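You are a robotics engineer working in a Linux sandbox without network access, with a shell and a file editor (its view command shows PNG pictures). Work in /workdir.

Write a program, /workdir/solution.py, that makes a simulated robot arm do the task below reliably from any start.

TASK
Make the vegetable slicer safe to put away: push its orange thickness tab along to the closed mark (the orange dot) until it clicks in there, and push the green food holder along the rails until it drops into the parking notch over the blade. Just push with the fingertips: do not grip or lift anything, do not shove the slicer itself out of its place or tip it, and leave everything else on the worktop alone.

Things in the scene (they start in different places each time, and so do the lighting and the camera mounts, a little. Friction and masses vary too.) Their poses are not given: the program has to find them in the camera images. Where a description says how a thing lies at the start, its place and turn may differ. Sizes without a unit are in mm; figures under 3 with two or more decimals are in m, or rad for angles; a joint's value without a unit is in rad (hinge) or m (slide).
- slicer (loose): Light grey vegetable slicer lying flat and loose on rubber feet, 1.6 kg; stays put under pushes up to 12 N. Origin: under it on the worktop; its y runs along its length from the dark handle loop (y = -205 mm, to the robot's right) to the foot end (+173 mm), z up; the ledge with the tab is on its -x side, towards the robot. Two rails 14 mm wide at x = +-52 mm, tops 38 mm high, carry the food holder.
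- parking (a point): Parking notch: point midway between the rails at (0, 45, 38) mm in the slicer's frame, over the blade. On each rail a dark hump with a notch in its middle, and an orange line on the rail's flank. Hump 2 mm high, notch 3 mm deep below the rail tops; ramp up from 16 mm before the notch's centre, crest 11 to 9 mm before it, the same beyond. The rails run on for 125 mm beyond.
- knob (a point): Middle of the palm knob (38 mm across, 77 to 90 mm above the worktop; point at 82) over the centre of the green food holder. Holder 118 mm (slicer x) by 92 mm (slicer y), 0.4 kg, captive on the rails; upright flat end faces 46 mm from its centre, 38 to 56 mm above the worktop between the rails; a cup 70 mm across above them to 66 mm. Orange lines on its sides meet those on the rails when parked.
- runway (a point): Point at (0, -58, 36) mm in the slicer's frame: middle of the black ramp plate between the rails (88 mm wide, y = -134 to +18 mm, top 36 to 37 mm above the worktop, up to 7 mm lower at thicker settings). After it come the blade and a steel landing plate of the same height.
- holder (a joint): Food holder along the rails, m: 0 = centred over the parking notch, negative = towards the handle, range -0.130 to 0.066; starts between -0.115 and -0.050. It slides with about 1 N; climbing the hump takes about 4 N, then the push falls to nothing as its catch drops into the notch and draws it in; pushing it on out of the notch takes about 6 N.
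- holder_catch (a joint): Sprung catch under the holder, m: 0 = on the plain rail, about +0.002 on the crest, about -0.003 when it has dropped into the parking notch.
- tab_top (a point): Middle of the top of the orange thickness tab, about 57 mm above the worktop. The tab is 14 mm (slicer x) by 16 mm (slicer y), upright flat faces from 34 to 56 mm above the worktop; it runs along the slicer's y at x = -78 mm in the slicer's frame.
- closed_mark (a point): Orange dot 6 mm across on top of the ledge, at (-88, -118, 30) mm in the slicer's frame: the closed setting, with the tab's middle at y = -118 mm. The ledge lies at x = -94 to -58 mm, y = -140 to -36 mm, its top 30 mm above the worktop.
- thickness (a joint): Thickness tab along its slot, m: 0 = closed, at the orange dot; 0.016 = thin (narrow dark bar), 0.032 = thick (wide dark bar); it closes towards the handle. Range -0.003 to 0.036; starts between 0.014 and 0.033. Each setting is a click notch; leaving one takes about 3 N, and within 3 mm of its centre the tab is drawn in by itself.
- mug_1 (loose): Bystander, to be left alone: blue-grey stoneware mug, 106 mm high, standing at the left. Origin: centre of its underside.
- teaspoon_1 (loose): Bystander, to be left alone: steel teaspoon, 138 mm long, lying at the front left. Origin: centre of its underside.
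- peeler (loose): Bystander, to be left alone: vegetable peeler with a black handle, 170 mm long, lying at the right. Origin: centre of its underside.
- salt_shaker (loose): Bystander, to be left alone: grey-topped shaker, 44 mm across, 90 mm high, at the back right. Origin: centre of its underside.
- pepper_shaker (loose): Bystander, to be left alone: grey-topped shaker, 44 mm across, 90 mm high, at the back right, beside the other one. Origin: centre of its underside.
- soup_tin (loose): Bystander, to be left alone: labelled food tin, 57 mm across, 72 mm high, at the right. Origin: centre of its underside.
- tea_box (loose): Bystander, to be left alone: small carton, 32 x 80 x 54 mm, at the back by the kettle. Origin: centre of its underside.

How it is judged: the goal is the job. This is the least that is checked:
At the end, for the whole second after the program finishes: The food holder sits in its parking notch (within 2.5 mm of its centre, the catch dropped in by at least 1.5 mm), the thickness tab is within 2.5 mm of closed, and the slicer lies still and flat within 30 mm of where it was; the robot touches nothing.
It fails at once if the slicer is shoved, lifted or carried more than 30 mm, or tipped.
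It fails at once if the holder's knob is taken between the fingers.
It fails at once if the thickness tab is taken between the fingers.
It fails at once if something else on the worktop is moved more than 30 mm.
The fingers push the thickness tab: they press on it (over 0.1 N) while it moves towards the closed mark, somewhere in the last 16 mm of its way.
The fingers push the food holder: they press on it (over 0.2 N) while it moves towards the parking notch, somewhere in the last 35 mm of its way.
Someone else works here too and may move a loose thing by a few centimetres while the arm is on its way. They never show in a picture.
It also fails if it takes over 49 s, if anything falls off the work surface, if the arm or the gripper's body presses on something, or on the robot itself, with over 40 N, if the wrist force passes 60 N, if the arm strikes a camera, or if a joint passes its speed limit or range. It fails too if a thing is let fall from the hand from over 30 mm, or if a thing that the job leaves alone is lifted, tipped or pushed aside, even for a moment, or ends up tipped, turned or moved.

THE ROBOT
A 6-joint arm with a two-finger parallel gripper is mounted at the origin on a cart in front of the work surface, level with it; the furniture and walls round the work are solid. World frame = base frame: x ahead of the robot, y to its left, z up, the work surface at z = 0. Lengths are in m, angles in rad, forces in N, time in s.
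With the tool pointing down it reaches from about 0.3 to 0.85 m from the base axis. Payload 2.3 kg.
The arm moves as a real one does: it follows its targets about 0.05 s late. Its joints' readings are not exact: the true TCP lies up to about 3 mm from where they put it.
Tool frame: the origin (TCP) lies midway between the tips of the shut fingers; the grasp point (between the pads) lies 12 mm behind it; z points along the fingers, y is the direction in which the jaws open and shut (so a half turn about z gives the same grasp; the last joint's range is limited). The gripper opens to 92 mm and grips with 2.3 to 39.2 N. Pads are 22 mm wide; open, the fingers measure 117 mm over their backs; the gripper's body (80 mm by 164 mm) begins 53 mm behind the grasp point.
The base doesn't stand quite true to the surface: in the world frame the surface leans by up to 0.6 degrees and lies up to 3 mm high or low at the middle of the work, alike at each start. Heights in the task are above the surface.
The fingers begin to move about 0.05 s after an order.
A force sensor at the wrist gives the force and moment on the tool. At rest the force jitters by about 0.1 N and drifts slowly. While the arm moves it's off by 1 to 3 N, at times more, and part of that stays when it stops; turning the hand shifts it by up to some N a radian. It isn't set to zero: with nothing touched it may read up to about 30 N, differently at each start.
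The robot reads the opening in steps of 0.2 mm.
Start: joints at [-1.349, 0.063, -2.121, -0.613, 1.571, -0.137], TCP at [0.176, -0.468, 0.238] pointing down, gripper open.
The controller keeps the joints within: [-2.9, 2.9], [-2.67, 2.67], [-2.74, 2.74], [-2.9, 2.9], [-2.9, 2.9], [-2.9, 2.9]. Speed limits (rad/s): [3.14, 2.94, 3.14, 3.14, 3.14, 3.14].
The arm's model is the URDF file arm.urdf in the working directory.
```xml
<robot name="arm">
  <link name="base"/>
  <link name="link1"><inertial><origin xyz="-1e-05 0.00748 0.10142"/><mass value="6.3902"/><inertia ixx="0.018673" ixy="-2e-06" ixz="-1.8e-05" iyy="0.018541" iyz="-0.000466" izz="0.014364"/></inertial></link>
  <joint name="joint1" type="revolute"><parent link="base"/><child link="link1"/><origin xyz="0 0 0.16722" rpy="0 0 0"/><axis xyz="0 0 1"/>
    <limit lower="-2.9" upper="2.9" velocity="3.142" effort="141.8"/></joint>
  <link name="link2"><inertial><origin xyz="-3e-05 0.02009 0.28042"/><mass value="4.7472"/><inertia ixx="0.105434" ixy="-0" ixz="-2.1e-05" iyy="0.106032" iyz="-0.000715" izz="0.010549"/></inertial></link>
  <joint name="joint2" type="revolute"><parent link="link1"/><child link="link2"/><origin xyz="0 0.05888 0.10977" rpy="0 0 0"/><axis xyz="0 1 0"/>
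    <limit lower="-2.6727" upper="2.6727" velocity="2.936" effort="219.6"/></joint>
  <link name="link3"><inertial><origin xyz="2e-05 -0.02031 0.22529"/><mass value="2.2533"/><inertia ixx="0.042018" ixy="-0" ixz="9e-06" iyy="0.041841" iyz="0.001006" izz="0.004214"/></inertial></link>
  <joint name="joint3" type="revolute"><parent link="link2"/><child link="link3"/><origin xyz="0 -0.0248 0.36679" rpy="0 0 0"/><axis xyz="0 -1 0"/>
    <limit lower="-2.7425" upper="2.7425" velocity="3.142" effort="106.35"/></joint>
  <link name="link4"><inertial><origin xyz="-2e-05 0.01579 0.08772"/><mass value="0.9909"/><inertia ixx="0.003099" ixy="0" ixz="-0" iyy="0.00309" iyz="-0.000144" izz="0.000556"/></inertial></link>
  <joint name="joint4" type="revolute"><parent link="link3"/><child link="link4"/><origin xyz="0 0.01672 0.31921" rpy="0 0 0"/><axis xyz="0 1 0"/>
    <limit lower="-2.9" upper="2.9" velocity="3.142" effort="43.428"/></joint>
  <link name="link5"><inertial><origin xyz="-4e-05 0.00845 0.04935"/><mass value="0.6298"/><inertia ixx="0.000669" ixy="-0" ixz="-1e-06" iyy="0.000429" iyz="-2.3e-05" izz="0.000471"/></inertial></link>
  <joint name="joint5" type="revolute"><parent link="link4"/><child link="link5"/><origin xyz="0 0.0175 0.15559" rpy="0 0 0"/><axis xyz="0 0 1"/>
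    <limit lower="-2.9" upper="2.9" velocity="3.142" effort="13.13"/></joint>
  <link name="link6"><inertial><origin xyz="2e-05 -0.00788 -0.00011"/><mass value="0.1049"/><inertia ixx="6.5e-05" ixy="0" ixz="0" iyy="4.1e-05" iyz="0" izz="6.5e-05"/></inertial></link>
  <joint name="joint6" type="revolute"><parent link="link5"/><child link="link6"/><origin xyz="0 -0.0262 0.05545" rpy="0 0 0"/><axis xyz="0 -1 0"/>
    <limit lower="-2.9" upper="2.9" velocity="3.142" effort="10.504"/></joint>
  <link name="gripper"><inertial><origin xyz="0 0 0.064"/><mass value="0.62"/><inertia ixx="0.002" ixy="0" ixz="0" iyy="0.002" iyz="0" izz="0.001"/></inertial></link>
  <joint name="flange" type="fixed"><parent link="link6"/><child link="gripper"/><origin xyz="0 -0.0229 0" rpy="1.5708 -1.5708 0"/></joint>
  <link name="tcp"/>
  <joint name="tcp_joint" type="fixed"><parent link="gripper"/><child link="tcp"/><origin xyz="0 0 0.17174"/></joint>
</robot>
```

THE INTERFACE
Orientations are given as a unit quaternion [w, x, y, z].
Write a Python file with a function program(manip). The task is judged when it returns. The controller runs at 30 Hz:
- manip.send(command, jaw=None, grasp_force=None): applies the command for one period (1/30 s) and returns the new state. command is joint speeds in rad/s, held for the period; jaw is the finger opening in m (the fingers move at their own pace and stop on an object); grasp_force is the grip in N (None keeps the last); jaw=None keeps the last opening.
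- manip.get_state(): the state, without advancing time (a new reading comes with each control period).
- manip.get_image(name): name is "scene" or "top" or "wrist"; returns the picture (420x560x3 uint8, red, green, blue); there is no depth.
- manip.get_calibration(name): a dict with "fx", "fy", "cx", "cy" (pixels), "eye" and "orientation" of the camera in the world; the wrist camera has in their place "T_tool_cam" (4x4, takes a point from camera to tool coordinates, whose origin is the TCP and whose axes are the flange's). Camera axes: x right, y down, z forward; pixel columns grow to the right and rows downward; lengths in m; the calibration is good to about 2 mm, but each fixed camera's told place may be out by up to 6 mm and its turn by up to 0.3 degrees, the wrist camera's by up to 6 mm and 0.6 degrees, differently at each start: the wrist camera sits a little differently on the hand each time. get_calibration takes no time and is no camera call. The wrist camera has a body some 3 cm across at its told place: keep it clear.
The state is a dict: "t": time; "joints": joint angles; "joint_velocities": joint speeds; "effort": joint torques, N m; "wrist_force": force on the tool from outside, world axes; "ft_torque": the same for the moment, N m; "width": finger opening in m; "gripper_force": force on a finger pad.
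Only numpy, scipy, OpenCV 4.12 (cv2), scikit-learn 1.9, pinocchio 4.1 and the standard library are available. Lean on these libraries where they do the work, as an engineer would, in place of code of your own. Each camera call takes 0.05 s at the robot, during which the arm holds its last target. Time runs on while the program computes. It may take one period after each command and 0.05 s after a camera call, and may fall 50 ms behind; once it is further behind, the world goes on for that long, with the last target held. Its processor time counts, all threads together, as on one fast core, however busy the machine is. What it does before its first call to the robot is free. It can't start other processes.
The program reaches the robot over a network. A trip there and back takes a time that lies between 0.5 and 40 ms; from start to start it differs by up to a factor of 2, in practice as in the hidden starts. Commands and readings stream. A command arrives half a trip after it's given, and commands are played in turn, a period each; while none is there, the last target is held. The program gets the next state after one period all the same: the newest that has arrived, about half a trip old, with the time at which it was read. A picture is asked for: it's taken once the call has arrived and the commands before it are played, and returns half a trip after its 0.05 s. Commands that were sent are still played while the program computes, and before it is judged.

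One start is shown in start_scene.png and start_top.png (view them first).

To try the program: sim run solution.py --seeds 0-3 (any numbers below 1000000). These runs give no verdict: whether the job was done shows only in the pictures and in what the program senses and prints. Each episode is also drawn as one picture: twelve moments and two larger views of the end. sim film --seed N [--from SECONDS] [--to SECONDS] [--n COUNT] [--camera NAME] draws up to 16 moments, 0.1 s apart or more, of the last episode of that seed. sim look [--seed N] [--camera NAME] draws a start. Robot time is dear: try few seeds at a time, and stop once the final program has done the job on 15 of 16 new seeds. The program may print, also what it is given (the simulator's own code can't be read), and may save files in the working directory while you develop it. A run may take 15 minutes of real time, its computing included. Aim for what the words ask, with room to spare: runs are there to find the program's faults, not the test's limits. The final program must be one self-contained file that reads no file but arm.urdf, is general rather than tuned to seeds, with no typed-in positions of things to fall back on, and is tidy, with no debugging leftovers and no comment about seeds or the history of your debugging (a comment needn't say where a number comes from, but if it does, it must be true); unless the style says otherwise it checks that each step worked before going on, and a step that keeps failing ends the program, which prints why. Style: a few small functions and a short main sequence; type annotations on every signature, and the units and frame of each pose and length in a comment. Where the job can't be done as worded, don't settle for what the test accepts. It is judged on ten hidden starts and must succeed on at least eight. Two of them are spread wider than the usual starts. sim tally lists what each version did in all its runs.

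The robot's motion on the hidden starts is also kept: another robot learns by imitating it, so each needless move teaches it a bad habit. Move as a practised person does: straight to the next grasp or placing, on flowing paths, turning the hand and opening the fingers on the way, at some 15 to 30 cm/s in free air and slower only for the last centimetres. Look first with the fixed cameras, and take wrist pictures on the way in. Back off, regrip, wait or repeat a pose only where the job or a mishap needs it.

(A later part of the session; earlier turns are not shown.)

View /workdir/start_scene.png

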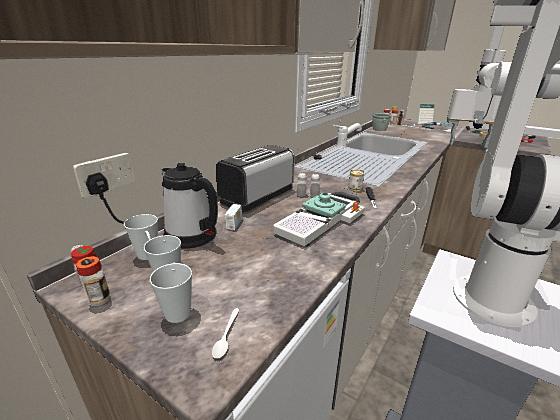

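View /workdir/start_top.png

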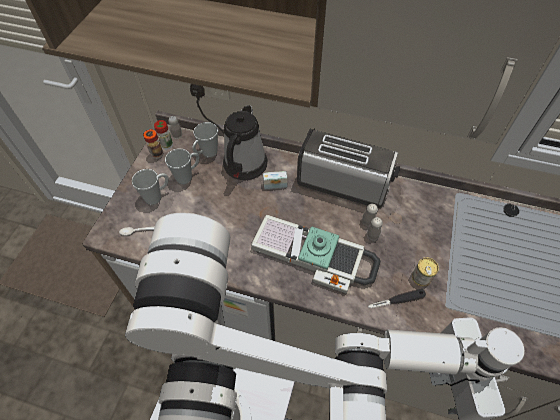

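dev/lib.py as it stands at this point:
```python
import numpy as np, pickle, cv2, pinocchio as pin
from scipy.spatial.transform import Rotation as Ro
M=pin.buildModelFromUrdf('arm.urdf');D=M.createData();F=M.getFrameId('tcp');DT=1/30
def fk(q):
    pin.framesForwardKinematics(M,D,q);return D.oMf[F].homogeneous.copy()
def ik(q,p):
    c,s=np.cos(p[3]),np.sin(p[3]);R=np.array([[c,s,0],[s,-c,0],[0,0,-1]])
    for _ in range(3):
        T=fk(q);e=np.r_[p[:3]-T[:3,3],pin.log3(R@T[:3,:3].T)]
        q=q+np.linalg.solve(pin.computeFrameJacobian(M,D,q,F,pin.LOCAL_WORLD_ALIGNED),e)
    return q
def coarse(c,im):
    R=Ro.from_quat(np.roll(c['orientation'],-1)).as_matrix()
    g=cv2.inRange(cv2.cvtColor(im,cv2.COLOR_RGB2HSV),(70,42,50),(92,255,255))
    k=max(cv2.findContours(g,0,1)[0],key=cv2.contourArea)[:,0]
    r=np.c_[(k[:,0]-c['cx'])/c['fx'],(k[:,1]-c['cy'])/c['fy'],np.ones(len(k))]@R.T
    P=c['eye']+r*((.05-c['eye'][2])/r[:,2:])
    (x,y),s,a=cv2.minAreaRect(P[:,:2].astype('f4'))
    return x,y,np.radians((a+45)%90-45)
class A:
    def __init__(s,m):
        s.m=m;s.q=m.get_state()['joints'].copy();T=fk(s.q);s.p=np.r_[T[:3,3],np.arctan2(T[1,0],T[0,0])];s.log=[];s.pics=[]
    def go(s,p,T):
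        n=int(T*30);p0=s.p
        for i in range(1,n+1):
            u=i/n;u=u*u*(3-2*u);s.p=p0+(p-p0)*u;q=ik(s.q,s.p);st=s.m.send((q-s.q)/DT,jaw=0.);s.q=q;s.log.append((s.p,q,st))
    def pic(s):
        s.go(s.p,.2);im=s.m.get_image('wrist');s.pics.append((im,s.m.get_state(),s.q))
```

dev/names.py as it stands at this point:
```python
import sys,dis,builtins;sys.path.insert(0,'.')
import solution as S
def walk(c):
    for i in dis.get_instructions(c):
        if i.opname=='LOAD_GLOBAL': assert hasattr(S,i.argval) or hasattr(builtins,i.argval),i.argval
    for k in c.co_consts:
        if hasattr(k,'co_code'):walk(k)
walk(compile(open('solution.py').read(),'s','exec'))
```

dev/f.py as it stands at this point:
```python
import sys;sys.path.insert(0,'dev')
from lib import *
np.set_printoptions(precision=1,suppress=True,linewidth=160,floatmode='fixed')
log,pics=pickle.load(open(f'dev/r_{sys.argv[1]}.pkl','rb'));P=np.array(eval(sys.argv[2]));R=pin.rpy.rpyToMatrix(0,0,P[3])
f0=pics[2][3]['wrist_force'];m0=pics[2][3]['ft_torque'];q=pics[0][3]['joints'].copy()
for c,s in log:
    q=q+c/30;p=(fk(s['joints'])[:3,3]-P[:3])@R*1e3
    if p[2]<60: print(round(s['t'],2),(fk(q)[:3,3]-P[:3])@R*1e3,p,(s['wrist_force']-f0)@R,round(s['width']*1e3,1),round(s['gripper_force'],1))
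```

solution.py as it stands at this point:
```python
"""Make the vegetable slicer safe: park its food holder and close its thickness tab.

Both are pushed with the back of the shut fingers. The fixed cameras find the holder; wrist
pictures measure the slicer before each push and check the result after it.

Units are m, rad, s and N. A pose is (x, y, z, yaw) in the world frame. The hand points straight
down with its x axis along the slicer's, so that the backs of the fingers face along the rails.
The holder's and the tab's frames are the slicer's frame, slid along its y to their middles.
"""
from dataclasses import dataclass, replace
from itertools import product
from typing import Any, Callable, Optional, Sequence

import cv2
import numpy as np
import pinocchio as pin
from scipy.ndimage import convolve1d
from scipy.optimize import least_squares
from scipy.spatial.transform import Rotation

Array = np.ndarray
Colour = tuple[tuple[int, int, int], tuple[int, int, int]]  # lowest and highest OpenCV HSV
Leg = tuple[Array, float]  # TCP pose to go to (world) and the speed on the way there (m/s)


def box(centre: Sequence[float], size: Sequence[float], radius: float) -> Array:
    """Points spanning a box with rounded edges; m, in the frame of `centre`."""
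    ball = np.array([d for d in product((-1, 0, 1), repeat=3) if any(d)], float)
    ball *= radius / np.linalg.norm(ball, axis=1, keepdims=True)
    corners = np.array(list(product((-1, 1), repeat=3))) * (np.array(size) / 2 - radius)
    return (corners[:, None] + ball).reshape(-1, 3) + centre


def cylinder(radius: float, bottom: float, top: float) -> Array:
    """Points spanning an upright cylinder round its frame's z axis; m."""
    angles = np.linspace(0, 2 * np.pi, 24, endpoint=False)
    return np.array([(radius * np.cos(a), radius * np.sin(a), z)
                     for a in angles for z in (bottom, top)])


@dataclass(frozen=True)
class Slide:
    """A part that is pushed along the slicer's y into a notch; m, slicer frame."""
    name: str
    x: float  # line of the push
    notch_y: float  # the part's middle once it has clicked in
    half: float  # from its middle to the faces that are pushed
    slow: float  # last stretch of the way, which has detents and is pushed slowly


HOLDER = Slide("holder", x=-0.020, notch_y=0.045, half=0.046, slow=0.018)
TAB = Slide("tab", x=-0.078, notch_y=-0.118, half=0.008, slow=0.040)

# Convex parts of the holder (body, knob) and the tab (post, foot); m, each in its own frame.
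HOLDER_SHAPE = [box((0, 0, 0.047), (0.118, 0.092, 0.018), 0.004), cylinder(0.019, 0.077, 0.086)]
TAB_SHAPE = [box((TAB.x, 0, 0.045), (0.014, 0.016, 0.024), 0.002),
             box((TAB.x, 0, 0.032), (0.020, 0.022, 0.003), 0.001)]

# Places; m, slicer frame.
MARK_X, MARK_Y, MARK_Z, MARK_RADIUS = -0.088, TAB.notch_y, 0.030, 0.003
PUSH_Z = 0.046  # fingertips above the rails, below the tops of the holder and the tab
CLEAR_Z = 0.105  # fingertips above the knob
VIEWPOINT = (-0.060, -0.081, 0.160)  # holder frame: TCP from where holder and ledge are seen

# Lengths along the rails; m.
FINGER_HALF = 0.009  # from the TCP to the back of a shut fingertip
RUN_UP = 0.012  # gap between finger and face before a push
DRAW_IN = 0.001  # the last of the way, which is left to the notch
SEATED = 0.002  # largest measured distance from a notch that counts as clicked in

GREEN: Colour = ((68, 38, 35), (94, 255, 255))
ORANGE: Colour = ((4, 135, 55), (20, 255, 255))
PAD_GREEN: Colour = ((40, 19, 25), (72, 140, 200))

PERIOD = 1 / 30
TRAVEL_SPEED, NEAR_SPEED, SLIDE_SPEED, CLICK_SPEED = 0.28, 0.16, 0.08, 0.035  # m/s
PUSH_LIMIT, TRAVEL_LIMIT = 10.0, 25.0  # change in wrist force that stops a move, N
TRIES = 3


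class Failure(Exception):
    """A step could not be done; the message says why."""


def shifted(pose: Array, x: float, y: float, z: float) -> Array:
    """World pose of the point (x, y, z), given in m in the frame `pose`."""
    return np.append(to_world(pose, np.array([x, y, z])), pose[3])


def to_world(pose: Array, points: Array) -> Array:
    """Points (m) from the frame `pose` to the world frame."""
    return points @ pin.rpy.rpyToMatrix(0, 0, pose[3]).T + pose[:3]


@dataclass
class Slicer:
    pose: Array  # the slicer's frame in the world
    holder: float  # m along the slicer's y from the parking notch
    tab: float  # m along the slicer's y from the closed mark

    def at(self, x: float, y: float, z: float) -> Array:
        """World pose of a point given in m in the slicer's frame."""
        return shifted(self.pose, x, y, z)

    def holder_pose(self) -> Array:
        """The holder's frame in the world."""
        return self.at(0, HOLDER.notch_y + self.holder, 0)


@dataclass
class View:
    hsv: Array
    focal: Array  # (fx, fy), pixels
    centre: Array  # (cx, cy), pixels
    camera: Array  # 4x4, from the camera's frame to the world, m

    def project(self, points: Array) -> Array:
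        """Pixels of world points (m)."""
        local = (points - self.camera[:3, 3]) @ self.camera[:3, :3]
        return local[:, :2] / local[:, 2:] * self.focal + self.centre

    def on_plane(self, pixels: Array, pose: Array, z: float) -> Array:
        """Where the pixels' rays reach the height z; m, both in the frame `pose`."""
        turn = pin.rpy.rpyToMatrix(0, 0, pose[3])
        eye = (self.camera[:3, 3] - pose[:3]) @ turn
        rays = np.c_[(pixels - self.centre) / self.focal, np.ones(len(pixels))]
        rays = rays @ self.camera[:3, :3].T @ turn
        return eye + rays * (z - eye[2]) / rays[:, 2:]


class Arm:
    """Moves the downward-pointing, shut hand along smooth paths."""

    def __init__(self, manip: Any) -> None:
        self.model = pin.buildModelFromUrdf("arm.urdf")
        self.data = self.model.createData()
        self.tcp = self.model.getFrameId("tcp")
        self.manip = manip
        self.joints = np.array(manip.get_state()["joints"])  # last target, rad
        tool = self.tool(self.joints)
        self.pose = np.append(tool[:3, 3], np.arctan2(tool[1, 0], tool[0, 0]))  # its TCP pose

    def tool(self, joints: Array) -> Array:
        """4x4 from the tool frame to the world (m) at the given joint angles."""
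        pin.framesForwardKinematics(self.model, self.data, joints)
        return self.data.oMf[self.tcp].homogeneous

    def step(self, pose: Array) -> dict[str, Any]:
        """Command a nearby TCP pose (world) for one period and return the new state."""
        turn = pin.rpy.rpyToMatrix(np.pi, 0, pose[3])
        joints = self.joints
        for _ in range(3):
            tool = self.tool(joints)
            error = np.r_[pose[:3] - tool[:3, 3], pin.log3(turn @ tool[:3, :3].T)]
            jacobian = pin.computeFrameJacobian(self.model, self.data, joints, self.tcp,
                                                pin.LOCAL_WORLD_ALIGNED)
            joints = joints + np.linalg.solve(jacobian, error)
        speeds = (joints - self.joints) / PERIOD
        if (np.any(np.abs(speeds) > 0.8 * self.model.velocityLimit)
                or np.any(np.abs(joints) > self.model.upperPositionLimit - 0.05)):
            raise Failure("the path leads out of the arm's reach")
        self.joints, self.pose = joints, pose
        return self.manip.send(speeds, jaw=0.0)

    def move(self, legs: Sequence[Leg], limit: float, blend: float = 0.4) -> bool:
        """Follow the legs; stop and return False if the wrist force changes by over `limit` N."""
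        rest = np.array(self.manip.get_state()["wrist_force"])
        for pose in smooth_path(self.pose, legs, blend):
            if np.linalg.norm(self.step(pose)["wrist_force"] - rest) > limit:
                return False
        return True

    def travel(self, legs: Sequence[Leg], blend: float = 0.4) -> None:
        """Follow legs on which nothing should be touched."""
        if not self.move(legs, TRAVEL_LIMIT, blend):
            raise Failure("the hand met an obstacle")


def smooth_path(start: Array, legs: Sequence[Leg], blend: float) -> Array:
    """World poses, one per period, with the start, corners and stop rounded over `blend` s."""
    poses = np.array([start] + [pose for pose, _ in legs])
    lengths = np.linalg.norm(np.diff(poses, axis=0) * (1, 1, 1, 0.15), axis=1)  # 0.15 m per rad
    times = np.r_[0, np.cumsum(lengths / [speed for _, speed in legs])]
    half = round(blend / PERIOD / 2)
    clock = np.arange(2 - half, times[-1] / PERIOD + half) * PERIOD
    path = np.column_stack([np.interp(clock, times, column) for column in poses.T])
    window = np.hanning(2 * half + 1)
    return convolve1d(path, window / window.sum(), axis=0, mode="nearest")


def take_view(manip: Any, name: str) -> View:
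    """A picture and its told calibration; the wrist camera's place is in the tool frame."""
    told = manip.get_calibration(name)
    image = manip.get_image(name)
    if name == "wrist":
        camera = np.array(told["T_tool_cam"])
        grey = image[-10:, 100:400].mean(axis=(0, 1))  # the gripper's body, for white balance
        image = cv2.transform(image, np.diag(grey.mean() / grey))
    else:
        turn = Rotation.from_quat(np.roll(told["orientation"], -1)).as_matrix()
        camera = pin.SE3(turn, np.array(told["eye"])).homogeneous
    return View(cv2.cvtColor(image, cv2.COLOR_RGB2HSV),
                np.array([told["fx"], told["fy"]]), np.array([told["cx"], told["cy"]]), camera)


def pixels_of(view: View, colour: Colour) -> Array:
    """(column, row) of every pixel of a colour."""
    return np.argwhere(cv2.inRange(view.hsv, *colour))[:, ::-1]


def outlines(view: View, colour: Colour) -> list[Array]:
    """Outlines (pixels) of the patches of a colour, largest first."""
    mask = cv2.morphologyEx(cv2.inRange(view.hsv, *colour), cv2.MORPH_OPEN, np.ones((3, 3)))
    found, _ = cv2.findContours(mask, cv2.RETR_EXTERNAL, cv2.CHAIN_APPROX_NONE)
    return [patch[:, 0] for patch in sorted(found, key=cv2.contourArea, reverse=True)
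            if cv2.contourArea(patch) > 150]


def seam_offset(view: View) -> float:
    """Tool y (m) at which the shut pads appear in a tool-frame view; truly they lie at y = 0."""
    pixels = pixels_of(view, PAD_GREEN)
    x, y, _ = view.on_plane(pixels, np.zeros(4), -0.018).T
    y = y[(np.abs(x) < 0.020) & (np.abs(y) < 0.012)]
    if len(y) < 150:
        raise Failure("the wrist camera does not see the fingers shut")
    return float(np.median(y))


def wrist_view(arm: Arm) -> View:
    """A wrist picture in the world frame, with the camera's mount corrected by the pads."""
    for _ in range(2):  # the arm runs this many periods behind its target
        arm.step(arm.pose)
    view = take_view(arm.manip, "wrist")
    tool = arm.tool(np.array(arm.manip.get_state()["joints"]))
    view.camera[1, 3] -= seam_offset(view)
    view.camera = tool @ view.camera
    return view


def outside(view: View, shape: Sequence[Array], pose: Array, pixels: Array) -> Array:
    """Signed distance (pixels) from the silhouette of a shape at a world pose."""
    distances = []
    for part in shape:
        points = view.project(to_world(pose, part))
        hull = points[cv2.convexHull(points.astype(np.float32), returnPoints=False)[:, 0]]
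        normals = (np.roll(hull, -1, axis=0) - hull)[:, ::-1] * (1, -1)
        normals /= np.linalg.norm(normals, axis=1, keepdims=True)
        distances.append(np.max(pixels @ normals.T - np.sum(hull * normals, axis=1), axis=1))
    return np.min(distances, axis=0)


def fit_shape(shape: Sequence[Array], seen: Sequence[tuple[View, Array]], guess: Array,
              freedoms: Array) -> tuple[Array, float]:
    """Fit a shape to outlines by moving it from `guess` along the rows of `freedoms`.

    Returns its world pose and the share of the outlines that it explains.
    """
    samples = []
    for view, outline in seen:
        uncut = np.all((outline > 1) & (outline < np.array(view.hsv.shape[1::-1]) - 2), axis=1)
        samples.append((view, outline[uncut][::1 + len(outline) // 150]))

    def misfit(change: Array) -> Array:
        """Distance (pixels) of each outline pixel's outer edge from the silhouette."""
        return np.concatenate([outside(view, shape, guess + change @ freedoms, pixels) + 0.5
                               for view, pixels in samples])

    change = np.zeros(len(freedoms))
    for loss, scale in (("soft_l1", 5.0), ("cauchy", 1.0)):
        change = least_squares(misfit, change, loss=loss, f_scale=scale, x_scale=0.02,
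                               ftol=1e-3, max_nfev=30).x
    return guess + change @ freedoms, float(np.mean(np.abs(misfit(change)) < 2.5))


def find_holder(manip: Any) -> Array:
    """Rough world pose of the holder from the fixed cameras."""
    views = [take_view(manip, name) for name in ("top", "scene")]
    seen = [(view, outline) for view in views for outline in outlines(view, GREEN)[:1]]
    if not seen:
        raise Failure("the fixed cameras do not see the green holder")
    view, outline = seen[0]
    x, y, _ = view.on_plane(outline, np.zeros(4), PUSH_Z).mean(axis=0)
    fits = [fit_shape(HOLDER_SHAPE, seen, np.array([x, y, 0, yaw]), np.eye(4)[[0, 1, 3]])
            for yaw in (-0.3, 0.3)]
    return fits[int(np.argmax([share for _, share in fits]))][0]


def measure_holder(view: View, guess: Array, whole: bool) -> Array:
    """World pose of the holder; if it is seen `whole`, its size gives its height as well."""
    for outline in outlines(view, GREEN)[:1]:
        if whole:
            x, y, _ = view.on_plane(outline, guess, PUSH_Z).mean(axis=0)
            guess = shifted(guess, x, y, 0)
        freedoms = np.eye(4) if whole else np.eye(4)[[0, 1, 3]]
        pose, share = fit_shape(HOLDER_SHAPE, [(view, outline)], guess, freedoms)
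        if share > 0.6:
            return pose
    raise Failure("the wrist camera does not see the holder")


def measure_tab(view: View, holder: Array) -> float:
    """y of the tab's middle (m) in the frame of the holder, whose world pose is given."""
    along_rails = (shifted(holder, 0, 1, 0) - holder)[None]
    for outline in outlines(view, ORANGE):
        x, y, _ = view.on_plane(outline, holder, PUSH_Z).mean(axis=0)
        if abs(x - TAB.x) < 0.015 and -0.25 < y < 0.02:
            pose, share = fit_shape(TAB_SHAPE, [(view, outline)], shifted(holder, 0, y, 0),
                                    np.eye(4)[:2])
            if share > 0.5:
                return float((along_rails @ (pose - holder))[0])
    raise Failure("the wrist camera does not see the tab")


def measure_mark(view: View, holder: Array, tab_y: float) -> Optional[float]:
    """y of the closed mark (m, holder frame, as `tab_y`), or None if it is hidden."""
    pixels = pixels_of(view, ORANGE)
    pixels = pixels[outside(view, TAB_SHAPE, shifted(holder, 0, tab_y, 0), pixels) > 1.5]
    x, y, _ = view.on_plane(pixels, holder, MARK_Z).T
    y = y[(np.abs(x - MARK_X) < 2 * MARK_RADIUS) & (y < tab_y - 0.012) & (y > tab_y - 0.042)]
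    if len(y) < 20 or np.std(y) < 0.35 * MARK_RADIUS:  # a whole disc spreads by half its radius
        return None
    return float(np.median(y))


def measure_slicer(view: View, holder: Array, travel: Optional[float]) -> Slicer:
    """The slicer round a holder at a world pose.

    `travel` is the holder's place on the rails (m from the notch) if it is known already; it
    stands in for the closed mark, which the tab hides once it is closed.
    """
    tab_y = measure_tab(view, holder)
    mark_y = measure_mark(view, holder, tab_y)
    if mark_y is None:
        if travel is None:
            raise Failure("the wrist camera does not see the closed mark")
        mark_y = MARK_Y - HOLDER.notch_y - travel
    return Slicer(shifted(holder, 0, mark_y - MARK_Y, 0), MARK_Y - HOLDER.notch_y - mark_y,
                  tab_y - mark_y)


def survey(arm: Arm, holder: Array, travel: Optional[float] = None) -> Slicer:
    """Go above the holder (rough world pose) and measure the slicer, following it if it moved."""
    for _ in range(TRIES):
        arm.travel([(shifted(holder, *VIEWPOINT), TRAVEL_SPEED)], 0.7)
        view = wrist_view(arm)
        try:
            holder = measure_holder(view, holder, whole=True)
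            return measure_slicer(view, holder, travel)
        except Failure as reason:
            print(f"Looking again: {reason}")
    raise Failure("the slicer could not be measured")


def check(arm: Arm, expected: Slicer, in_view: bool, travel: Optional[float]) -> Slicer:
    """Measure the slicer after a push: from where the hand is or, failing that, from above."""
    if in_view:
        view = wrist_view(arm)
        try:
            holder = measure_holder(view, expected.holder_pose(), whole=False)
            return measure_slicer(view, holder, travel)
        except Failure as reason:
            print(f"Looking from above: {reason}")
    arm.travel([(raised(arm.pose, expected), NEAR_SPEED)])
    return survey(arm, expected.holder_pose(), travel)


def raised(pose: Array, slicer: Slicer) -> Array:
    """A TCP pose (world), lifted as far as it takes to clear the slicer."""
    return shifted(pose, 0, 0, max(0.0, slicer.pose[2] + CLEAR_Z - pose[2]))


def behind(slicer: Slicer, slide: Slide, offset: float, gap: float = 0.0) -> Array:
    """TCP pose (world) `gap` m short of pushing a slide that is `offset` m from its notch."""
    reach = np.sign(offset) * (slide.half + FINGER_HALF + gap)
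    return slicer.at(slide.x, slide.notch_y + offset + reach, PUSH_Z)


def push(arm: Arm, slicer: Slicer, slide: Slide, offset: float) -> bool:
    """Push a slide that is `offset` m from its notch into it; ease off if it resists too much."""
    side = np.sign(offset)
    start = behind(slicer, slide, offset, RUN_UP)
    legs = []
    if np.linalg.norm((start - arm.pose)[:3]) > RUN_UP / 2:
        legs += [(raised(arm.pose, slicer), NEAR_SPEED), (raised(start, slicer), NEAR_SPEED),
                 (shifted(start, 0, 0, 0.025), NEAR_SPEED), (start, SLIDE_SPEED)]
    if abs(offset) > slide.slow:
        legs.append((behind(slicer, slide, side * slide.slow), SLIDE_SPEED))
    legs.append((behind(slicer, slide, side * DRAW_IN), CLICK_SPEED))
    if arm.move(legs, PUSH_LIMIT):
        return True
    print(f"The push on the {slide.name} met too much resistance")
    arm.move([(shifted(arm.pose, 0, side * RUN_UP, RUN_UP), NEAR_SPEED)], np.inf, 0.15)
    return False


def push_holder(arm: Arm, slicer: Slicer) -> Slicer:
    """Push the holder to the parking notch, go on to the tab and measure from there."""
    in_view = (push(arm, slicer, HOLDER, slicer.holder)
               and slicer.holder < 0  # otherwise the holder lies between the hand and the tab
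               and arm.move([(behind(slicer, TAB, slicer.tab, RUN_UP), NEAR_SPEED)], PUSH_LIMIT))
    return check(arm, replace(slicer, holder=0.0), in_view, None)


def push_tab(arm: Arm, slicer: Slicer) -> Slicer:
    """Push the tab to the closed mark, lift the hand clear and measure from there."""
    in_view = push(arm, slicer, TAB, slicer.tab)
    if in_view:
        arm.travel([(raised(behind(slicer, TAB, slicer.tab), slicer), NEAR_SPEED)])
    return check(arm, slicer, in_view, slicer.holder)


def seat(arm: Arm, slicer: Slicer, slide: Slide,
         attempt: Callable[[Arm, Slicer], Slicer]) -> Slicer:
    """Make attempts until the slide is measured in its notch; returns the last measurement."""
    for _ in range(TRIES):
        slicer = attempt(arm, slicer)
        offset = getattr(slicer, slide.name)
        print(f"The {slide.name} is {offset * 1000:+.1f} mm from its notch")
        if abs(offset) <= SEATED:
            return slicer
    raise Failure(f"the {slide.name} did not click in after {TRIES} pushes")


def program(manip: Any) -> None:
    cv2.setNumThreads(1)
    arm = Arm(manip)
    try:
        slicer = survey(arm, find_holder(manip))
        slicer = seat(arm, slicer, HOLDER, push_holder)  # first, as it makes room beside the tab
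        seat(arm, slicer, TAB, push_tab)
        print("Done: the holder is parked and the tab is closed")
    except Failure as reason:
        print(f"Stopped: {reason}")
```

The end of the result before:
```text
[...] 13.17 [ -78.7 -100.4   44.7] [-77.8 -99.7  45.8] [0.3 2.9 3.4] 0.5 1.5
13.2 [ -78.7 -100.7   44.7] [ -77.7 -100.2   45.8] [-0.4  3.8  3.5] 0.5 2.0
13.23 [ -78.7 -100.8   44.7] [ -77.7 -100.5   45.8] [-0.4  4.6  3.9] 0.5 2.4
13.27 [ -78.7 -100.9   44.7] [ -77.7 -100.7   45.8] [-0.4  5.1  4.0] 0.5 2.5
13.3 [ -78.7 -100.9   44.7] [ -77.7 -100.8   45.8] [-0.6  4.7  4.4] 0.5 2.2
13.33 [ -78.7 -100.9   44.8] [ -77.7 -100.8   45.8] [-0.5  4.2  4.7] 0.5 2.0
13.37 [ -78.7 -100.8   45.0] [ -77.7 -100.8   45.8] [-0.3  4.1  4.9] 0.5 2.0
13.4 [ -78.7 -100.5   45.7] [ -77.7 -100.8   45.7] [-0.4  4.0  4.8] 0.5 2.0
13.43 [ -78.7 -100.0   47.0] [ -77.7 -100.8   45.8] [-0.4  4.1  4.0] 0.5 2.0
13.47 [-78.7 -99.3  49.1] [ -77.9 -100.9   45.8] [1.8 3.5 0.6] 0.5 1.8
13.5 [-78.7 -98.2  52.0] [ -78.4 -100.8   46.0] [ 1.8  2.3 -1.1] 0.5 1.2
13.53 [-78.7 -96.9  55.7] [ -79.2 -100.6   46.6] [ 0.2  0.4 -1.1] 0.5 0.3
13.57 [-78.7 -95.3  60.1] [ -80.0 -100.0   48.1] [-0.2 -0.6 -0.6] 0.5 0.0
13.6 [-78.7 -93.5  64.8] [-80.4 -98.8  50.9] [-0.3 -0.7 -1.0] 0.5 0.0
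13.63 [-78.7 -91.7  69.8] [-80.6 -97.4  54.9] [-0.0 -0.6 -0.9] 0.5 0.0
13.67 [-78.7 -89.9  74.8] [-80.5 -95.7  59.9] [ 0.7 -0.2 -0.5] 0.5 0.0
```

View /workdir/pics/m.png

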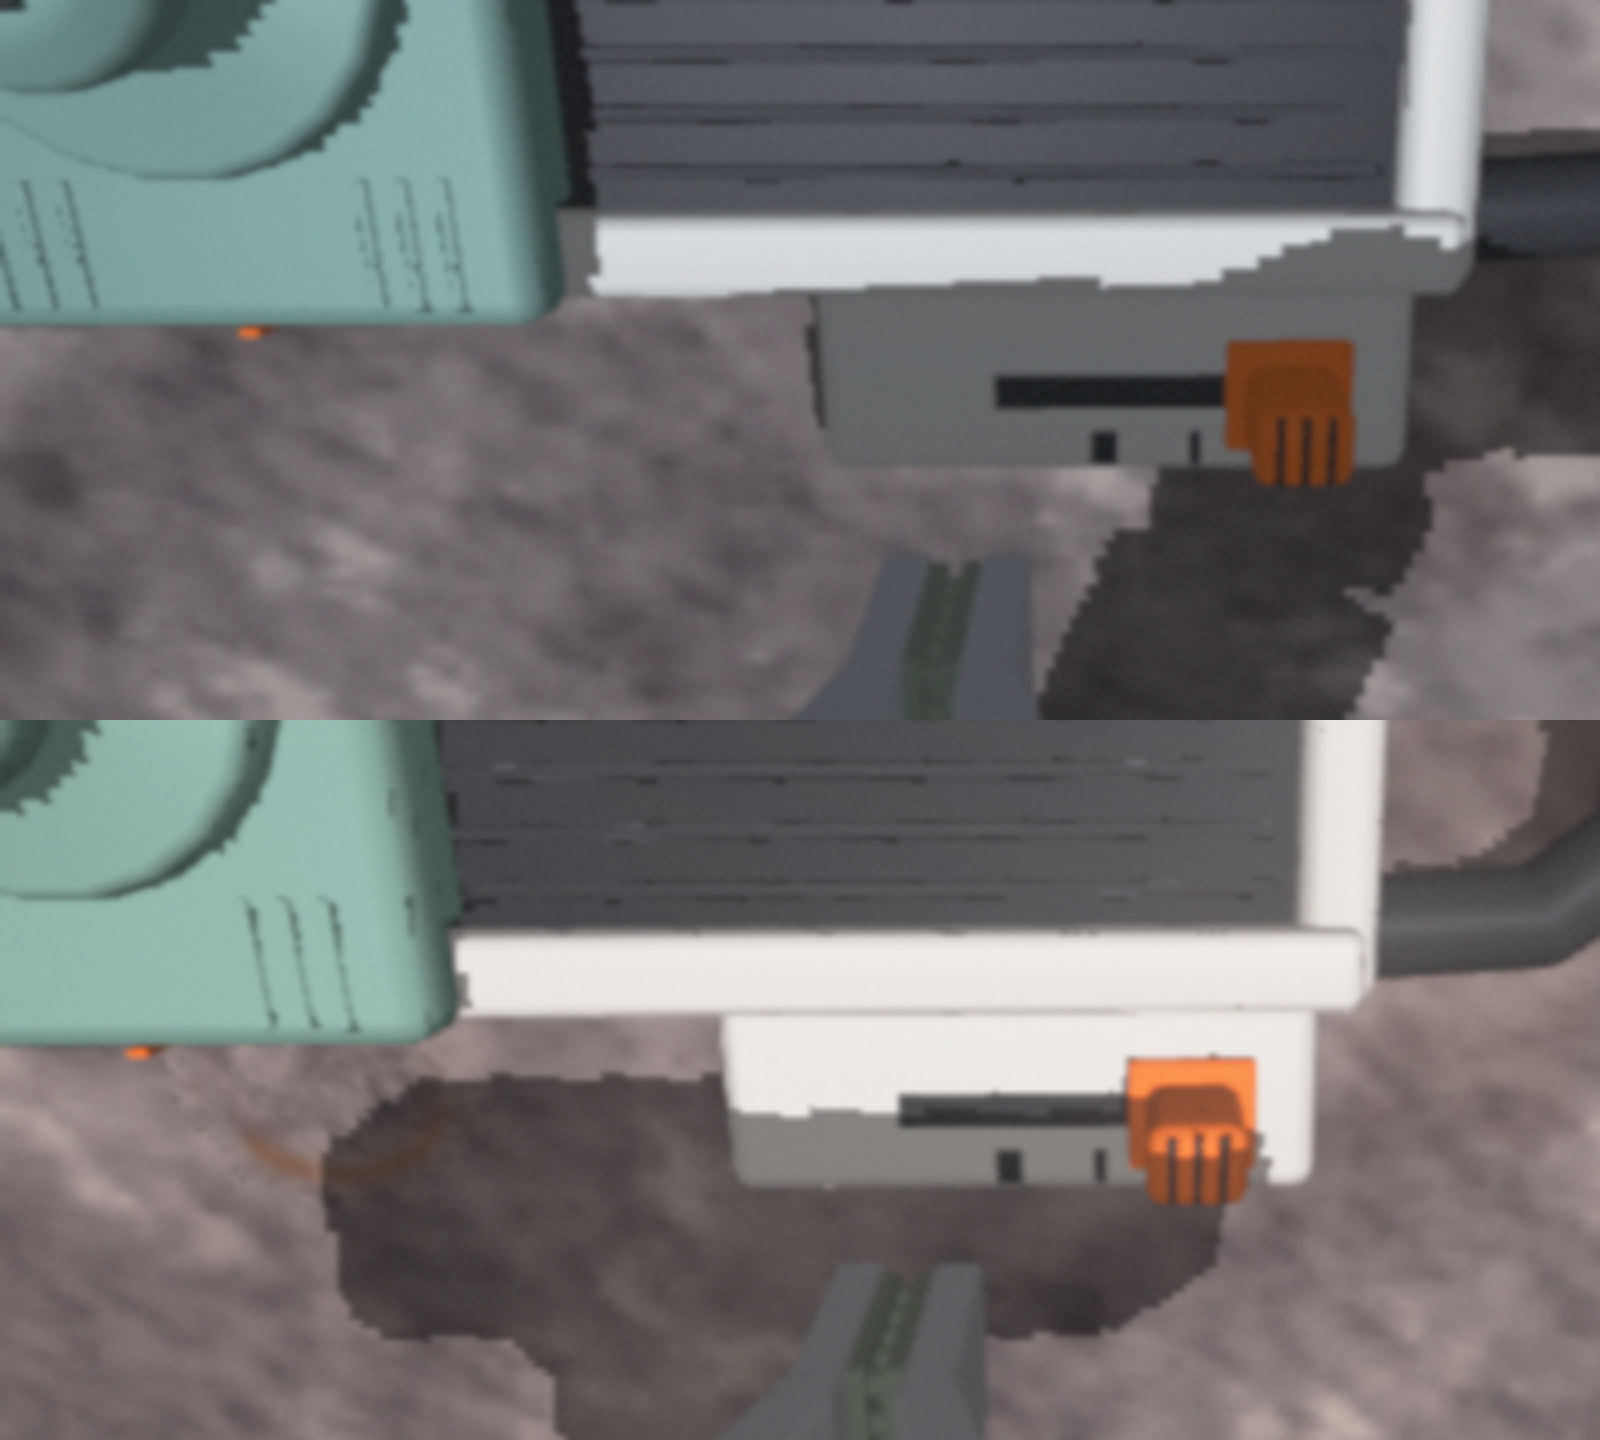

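```bash
cd /workdir; python3 - <<'E'
s=open('solution.py').read()
def R(a,b):
    global s
    assert a in s,a
    s=s.replace(a,b)
a=s.index('def measure_mark');b=s.index('def survey')
s=s[:a]+'''def measure_dot(view: View, tab: Array) -> Optional[float]:
    """y of the orange dot (m) in the tab's frame, whose world pose is given; None if hidden."""
    pixels = pixels_of(view, ORANGE)
    pixels = pixels[outside(view, TAB_SHAPE, tab, pixels) > 1.5]
    x, y, _ = view.on_plane(pixels, tab, LEDGE_Z).T
    y = y[(np.abs(x - DOT_X) < 2 * DOT_RADIUS) & (y < -0.012) & (y > -0.042)]
    if len(y) < 20 or np.std(y) < 0.35 * DOT_RADIUS:  # a whole disc spreads by half its radius
        return None
    return float(np.median(y))


def measure_bar(view: View, tab: Array) -> float:
    """y of the wide dark bar (m) in the tab's frame, whose world pose is given."""
    y = np.arange(0.014, 0.038, 0.0002)

    def brightness(shifts: Sequence[float]) -> Array:
        """Mean brightness of the ledge at these distances (m) from each y."""
        points = np.array([(BAR_X, place + shift, LEDGE_Z) for place in y for shift in shifts])
        rows_columns = view.project(to_world(tab, points)).T[::-1]
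        values = map_coordinates(view.hsv[..., 2], rows_columns, output=float, order=1)
        return values.reshape(len(y), -1).mean(axis=1) + 1

    beside = np.minimum(brightness([-0.005]), brightness([0.005]))
    shade = brightness(np.linspace(-0.002, 0.002, 7)) / beside
    if shade.min() > 0.6:
        raise Failure("the wrist camera does not see the thickness marks")
    return float(y[shade.argmin()])


def measure_slicer(view: View, holder: Array) -> Slicer:
    """The slicer round a holder at a world pose; the bar stands in when the tab hides the dot."""
    tab = measure_tab(view, holder)
    dot_y = measure_dot(view, tab)
    setting = THICK - measure_bar(view, tab) if dot_y is None else -dot_y
    apart = (holder - tab)[:2] @ (-np.sin(holder[3]), np.cos(holder[3]))
    holder_y = TAB.notch_y + setting + apart
    return Slicer(shifted(holder, 0, -holder_y, 0), holder_y - HOLDER.notch_y, setting)


'''+s[b:]
R('''-> float:
    """y of the tab's middle (m) in the frame of the holder, whose world pose is given."""
    along_rails = (shifted(holder, 0, 1, 0) - holder)[None]
''','''-> Array:
    """The tab's frame in the world, found beside the holder, whose world pose is given."""
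''')
R("return float((along_rails @ (pose - holder))[0])","return pose")
R(", travel: Optional[float] = None","");R(", travel: Optional[float]","");R(", travel)",")")
R("in_view, None)","in_view)");R("in_view, slicer.holder)","in_view)")
R("MARK_X, MARK_Y, MARK_Z, MARK_RADIUS = -0.088, TAB.notch_y, 0.030, 0.003","LEDGE_Z = 0.030\nDOT_X, DOT_RADIUS = -0.088, 0.003  # the closed mark\nBAR_X, THICK = -0.090, 0.032  # the wide dark bar, and its distance along y from the dot")
R("import convolve1d","import convolve1d, map_coordinates")
R("FINGER_HALF = 0.009","FINGER_HALF = 0.010");R("DRAW_IN = 0.001 ","DRAW_IN = 0.0015 ")
R("0.28, 0.16, 0.08, 0.035","0.28, 0.16, 0.06, 0.018");R("slow=0.018","slow=0.021");R("RUN_UP = 0.012","RUN_UP = 0.010")
R("slow=0.040","slow=0.036")
R('''    if abs(offset) > slide.slow:
        legs.append((behind(slicer, slide, side * slide.slow), SLIDE_SPEED))
    legs.append((behind(slicer, slide, side * DRAW_IN), CLICK_SPEED))
''','''    legs += [(behind(slicer, slide, side * min(abs(offset) + 0.003, slide.slow)), SLIDE_SPEED),
             (behind(slicer, slide, side * DRAW_IN), CLICK_SPEED)]
''')
R("shifted(start, 0, 0, 0.025)","shifted(start, 0, 0, 0.020)")
R("10.0, 25.0","11.5, 25.0")
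R('''            if np.linalg.norm(self.step(pose)["wrist_force"] - rest) > limit:
''','''            force = self.step(pose)["wrist_force"] - rest
            if max(np.linalg.norm(force[:2]), abs(force[2])) > limit:
''')
open('solution.py','w').write(s)
E
cat > dev/g.py <<'E'
import sys,glob,pickle;sys.path.insert(0,'.');sys.path.insert(0,'dev')
from solution import *
import lib
np.set_printoptions(precision=4,suppress=True,linewidth=160)
def V(p):
    class M:
        get_calibration=lambda n:p[1];get_image=lambda n:p[2]
    v=take_view(M,'wrist');o=seam_offset(v);v.camera[1,3]-=o;v.camera=lib.fk(p[3]['joints'])@v.camera;return v,o
def coarse(pics):
    class M:
        get_calibration=lambda n:pics[n=='scene'][1];get_image=lambda n:pics[n=='scene'][2]
    return find_holder(M)
if __name__=='__main__':
  for f in sys.argv[1:]:
    log,pics=pickle.load(open(f,'rb'));h=coarse(pics);print(f)
    for p in pics[2:]:
        v,o=V(p);whole=v.camera[2,3]>.29
        if not whole:h=replace(s,holder=0).holder_pose()
        h=measure_holder(v,h,whole);s=measure_slicer(v,h);print(round(o*1e3,1),s.pose,round(s.holder*1e3,1),round(s.tab*1e3,1))
E
python3 dev/names.py && python3 dev/g.py dev/r_*.pkl && cat solution.py dev/wrap.py > dev/t.py && sim run dev/t.py --seeds 2-4
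```

```text
dev/r_48039.pkl
-4.3 [0.557  0.1733 0.0008 0.1254] -94.8 22.2
-4.3 [ 0.5571  0.1721 -0.0003  0.1231] -16.6 22.5
-4.3 [ 0.557   0.172  -0.0005  0.1196] 0.7 22.6
-4.3 [ 0.557   0.1731 -0.0005  0.1207] -0.7 0.2
dev/r_95655.pkl
1.8 [ 0.5371 -0.0713  0.0026 -0.036 ] -62.7 32.5
1.8 [ 0.5367 -0.0706  0.0013 -0.0449] -17.1 32.3
1.8 [ 0.5367 -0.0704  0.0016 -0.044 ] -0.2 32.2
1.8 [ 0.5368 -0.0697  0.0016 -0.0441] -1.6 -0.2
seed 2: stopped at 2.94 s: the program stopped with an error, or used up its computing time (2.94 s)
  peaks (forces smoothed over 0.04 s; joint_speed as a share of its limit): {'wrist_N': 0.64, 'joint_speed': 0.2}
  printed:
    Traceback (most recent call last):
      File "/workdir/dev/t.py", line 464, in program
        w=W(m);_program(w);k=int(w.pics[0][2].sum())%100000;print('  log',k)
               ~~~~~~~~^^^
      File "/workdir/dev/t.py", line 441, in program
        slicer = survey(arm, find_holder(manip))
      File "/workdir/dev/t.py", line 362, in survey
        return measure_slicer(view, holder)
    TypeError: measure_slicer() missing 1 required positional argument: 't'
      [coarse] [ 0.5496  0.056   0.     -0.0041]
seed 3: stopped at 2.68 s: the program stopped with an error, or used up its computing time (2.68 s)
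  peaks (forces smoothed over 0.04 s; joint_speed as a share of its limit): {'wrist_N': 0.59, 'joint_speed': 0.18}
  printed:
    Traceback (most recent call last):
      File "/workdir/dev/t.py", line 464, in program
        w=W(m);_program(w);k=int(w.pics[0][2].sum())%100000;print('  log',k)
               ~~~~~~~~^^^
      File "/workdir/dev/t.py", line 441, in program
        slicer = survey(arm, find_holder(manip))
      File "/workdir/dev/t.py", line 362, in survey
        return measure_slicer(view, holder)
    TypeError: measure_slicer() missing 1 required positional argument: 't'
      [coarse] [ 0.5023 -0.0531  0.      0.3208]
seed 4: stopped at 3.11 s: the program stopped with an error, or used up its computing time (3.11 s)
  peaks (forces smoothed over 0.04 s; joint_speed as a share of its limit): {'wrist_N': 0.61, 'joint_speed': 0.2}
  printed:
    Traceback (most recent call last):
      File "/workdir/dev/t.py", line 464, in program
        w=W(m);_program(w);k=int(w.pics[0][2].sum())%100000;print('  log',k)
               ~~~~~~~~^^^
      File "/workdir/dev/t.py", line 441, in program
        slicer = survey(arm, find_holder(manip))
      File "/workdir/dev/t.py", line 362, in survey
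        return measure_slicer(view, holder)
    TypeError: measure_slicer() missing 1 required positional argument: 't'
      [coarse] [0.5125 0.0899 0.     0.4971]
seed 2 drawn, picture: /workdir/pics/film_11_2.png
seed 3 drawn, picture: /workdir/pics/film_11_3.png
seed 4 drawn, picture: /workdir/pics/film_11_4.png
3 run
```

```bash
cd /workdir; sed -i 's/(v,h,t)/(v,h)/g' dev/wrap.py; cat solution.py dev/wrap.py > dev/t.py && sim run dev/t.py --seeds 4 | tee dev/o.txt; k=$(grep -oP 'log \K\d+' dev/o.txt); P=$(grep -m1 -oP '\[m\] \[\K[^\]]+' dev/o.txt | xargs | tr ' ' ,); python3 dev/f.py $k $P | awk 'NR%2'
```

```text
seed 4: ran (11.57 s)
  peaks (forces smoothed over 0.04 s; joint_speed as a share of its limit): {'wrist_N': 7.7, 'joint_speed': 0.24}
  printed:
      [coarse] [0.5125 0.0899 0.     0.4971]
      [m] [ 0.4904  0.1332 -0.0053  0.5075] -92.4 16.2 holder at [0.5135 0.0918]
      [m] [ 0.4918  0.1327 -0.0053  0.498 ] 0.7 16.4 holder at [0.47   0.1728]
    The holder is +0.7 mm from its notch
      [m] [ 0.4908  0.1332 -0.0053  0.4996] -1.3 0.2 holder at [0.4699 0.1716]
    The tab is +0.2 mm from its notch
    Done: the holder is parked and the tab is closed
      log 3387
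seed 4 drawn, picture: /workdir/pics/film_12_4.png
1 run
4.13 [ -20.0 -113.4   57.0] [ -19.7 -113.7   59.0] [-0.1 -0.3 -0.7] 0.5 0.0
4.2 [ -20.0 -113.3   53.0] [ -19.5 -113.8   55.5] [-0.0 -0.1 -0.2] 0.5 0.0
4.27 [ -20.0 -112.7   49.6] [ -18.9 -114.2   53.3] [ 0.0 -0.0 -0.4] 0.5 0.0
4.33 [ -20.0 -111.0   47.3] [ -18.7 -114.0   50.9] [ 0.3 -0.1 -0.2] 0.5 0.0
4.4 [ -20.0 -108.1   46.3] [ -18.9 -112.2   48.4] [-0.1 -0.2  0.1] 0.5 0.0
4.47 [ -20.0 -104.3   46.0] [ -19.3 -108.8   46.8] [-0.0  0.1 -0.5] 0.5 0.0
4.53 [ -20.0 -100.3   46.0] [ -19.6 -104.5   46.3] [ 0.3 -0.0 -0.4] 0.5 0.0
4.6 [-20.0 -96.3  46.0] [ -19.8 -100.6   46.5] [ 1.0 -4.9 -4.7] 0.5 2.3
4.67 [-20.0 -92.3  46.0] [-19.8 -96.6  46.7] [ 1.0 -4.8 -4.8] 0.5 2.3
4.73 [-20.0 -88.3  46.0] [-19.8 -92.6  46.8] [ 1.1 -5.3 -4.8] 0.5 2.3
4.8 [-20.0 -84.3  46.0] [-19.7 -88.5  46.8] [ 0.4 -5.4 -3.8] 0.5 2.3
4.87 [-20.0 -80.3  46.0] [-19.7 -84.5  46.8] [ 0.3 -4.7 -2.7] 0.5 2.4
4.93 [-20.0 -76.3  46.0] [-19.6 -80.4  46.7] [-0.9 -4.7 -2.6] 0.5 2.4
5.0 [-20.0 -72.3  46.0] [-19.6 -76.4  46.8] [-0.8 -4.7 -2.6] 0.5 2.4
5.07 [-20.0 -68.3  46.0] [-19.6 -72.3  46.8] [-0.8 -4.3 -2.9] 0.5 2.4
5.13 [-20.0 -64.3  46.0] [-19.5 -68.3  46.8] [-0.6 -4.6 -2.5] 0.5 2.4
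5.2 [-20.0 -60.3  46.0] [-19.5 -64.3  46.8] [-0.9 -5.0 -2.6] 0.5 2.4
5.27 [-20.0 -56.3  46.0] [-19.5 -60.2  46.8] [-0.8 -5.3 -2.2] 0.5 2.4
5.33 [-20.0 -52.3  46.0] [-19.5 -56.2  46.8] [-0.9 -5.2 -2.2] 0.5 2.4
5.4 [-20.0 -48.3  46.0] [-19.4 -52.2  46.8] [-0.9 -4.8 -2.3] 0.5 2.4
5.47 [-20.0 -44.3  46.0] [-19.4 -48.2  46.8] [-1.1 -4.9 -2.2] 0.5 2.4
5.53 [-20.0 -40.3  46.0] [-19.4 -44.1  46.8] [-0.8 -5.0 -2.3] 0.5 2.4
5.6 [-20.0 -36.6  46.0] [-19.4 -40.1  46.8] [-0.5 -4.6 -1.6] 0.5 2.4
5.67 [-20.0 -33.5  46.0] [-19.3 -36.3  46.8] [-0.8 -4.8 -1.1] 0.5 2.3
5.73 [-20.0 -31.3  46.0] [-19.3 -33.1  46.8] [-0.6 -4.3 -0.6] 0.5 2.0
5.8 [-20.0 -29.8  46.0] [-19.3 -30.8  46.7] [-0.9 -3.4 -0.2] 0.5 1.7
5.87 [-20.0 -28.5  46.0] [-19.2 -29.4  46.7] [-1.4 -3.0 -0.1] 0.5 1.4
5.93 [-20.0 -27.3  46.0] [-19.2 -28.4  46.7] [-2.0 -3.3  0.5] 0.5 1.7
6.0 [-20.0 -26.1  46.0] [-19.2 -27.6  46.8] [-1.5 -5.4 -0.4] 0.5 2.6
6.07 [-20.0 -24.9  46.0] [-19.3 -26.8  46.8] [-0.7 -6.8 -1.8] 0.5 3.3
6.13 [-20.0 -23.7  46.0] [-19.3 -25.9  46.8] [-0.3 -7.4 -2.3] 0.5 3.7
6.2 [-20.0 -22.5  46.0] [-19.3 -24.7  46.8] [-0.2 -6.3 -1.5] 0.5 3.2
6.27 [-20.0 -21.3  46.0] [-19.3 -23.4  46.8] [-0.6 -5.7 -1.0] 0.5 2.9
6.33 [-20.0 -20.1  46.0] [-19.2 -22.2  46.8] [-0.8 -5.2 -1.3] 0.5 2.5
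6.4 [-20.0 -18.9  46.0] [-19.2 -20.4  46.7] [-1.3 -2.9  1.1] 0.5 1.4
6.47 [-20.0 -17.7  46.0] [-19.2 -18.8  46.7] [-0.7 -0.7  0.1] 0.5 0.2
6.53 [-20.0 -16.5  46.0] [-19.1 -17.2  46.6] [ 0.1 -0.1 -0.0] 0.5 0.0
6.6 [-20.0 -15.3  46.0] [-19.1 -15.9  46.6] [0.1 0.1 0.1] 0.5 0.0
6.67 [-20.0 -14.2  46.0] [-19.2 -14.7  46.6] [ 0.0 -0.2  0.1] 0.5 0.0
6.73 [-20.0 -13.3  46.0] [-19.2 -13.8  46.6] [ 0.3  0.1 -0.1] 0.5 0.0
6.8 [-20.0 -12.8  46.0] [-19.2 -13.0  46.6] [0.1 0.2 0.0] 0.5 0.0
6.87 [-20.0 -12.6  46.0] [-19.3 -12.6  46.6] [ 0.1 -0.2  0.1] 0.5 0.0
6.93 [-20.0 -12.6  46.0] [-19.3 -12.5  46.6] [ 0.3 -0.1 -0.0] 0.5 0.0
7.0 [-20.2 -12.8  46.0] [-19.3 -12.6  46.6] [ 0.1 -0.2 -0.1] 0.5 0.0
7.07 [-21.7 -14.3  46.0] [-19.3 -12.7  46.7] [0.1 0.0 0.1] 0.5 0.0
7.13 [-25.4 -18.2  46.0] [-20.4 -14.0  46.9] [ 0.6  0.1 -0.1] 0.5 0.0
7.2 [-31.2 -24.4  46.0] [-24.0 -18.0  47.0] [ 0.3  0.5 -0.0] 0.5 0.0
7.27 [-38.3 -31.9  46.0] [-30.4 -24.6  46.9] [0.5 0.6 0.4] 0.5 0.0
7.33 [-45.6 -39.7  46.0] [-38.6 -32.6  46.6] [0.8 0.1 0.3] 0.5 0.0
7.4 [-53.0 -47.4  46.0] [-46.8 -40.6  46.4] [-0.1  0.0  0.1] 0.5 0.0
7.47 [-60.3 -55.2  46.0] [-54.4 -48.6  46.4] [0.4 0.4 0.1] 0.5 0.0
7.53 [-67.3 -62.6  46.0] [-61.6 -56.5  46.5] [0.3 0.2 0.2] 0.5 0.0
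7.6 [-73.0 -68.6  46.0] [-68.6 -63.9  46.5] [0.2 0.1 0.7] 0.5 0.0
7.67 [-76.5 -72.3  46.0] [-74.4 -69.9  46.3] [0.2 0.1 0.0] 0.5 0.0
7.73 [-77.8 -73.7  46.0] [-77.8 -73.5  46.3] [-0.3 -0.4  0.1] 0.5 0.0
7.8 [-78.0 -73.9  46.0] [-78.5 -74.8  46.4] [ 0.4 -0.2  0.0] 0.5 0.0
7.87 [-78.0 -73.9  46.0] [-78.4 -74.7  46.4] [ 0.4 -0.1 -0.1] 0.5 0.0
8.0 [-78.0 -74.0  46.0] [-78.0 -74.3  46.5] [ 0.2  0.4 -0.1] 0.5 0.0
8.07 [-78.0 -74.8  46.0] [-77.6 -74.4  46.7] [ 0.1  0.0 -0.2] 0.5 0.0
8.13 [-77.9 -76.6  46.0] [-77.1 -74.9  47.0] [ 0.1  0.3 -0.4] 0.5 0.0
8.2 [-77.9 -79.1  46.0] [-76.6 -76.5  47.4] [ 0.2  0.1 -0.1] 0.5 0.0
8.27 [-77.8 -81.3  46.0] [-76.5 -79.1  47.3] [0.1 0.4 0.1] 0.5 0.0
8.33 [-77.8 -83.0  46.0] [-76.5 -81.9  47.3] [0.2 0.6 0.0] 0.5 0.0
8.4 [-77.8 -84.2  46.0] [-76.5 -83.9  47.2] [-0.1  0.3 -0.1] 0.5 0.0
8.47 [-77.8 -85.4  46.0] [-76.8 -85.0  46.9] [-0.1  0.6  0.1] 0.5 0.0
8.53 [-77.8 -86.6  46.0] [-76.9 -85.7  46.8] [-0.8  4.5  4.0] 0.5 2.1
8.6 [-77.8 -87.8  46.0] [-76.9 -86.6  46.8] [-0.6  5.0  4.4] 0.5 2.5
8.67 [-77.9 -89.0  46.0] [-76.9 -87.8  46.8] [-0.3  4.1  4.2] 0.5 2.1
8.73 [-77.9 -90.2  46.0] [-77.0 -89.2  46.8] [0.2 3.0 3.0] 0.5 1.5
8.8 [-77.9 -91.4  46.0] [-77.0 -90.8  46.8] [0.7 2.4 2.8] 0.5 1.2
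8.87 [-77.9 -92.6  46.0] [-77.0 -92.1  46.8] [0.7 2.3 2.3] 0.5 1.1
8.93 [-77.9 -93.8  46.0] [-77.1 -93.3  46.7] [1.3 2.3 2.3] 0.5 1.1
9.0 [-77.9 -95.0  46.0] [-77.1 -94.5  46.7] [1.5 2.2 2.0] 0.5 1.1
9.07 [-77.9 -96.2  46.0] [-77.2 -95.7  46.7] [1.6 2.3 2.0] 0.5 1.0
9.13 [-77.9 -97.3  46.0] [-77.3 -96.9  46.6] [1.5 1.5 1.2] 0.5 0.7
9.2 [-77.9 -98.2  46.0] [-77.5 -98.1  46.5] [0.8 1.4 0.8] 0.5 0.5
9.27 [-77.9 -98.7  46.0] [-77.7 -99.1  46.4] [ 0.1 -0.1  0.1] 0.5 0.0
9.33 [-77.9 -98.9  46.0] [-77.8 -99.6  46.4] [0.1 0.0 0.2] 0.5 0.0
9.4 [-77.9 -98.9  46.0] [-77.8 -99.7  46.4] [-0.1  0.1  0.0] 0.5 0.0
9.47 [-77.9 -98.8  46.4] [-77.8 -99.7  46.4] [-0.1  0.2 -0.0] 0.5 0.0
9.53 [-77.9 -98.3  48.4] [-78.0 -99.5  46.3] [-0.0  0.1  0.2] 0.5 0.0
9.6 [-77.9 -97.0  53.6] [-78.3 -99.1  47.3] [-0.0 -0.0 -0.4] 0.5 0.0
9.67 [-77.9 -94.9  61.9] [-78.6 -97.7  51.6] [ 0.3 -0.2 -0.3] 0.5 0.0
9.73 [-77.9 -92.4  71.9] [-78.8 -95.5  59.9] [-0.3 -0.2 -0.3] 0.5 0.0
```

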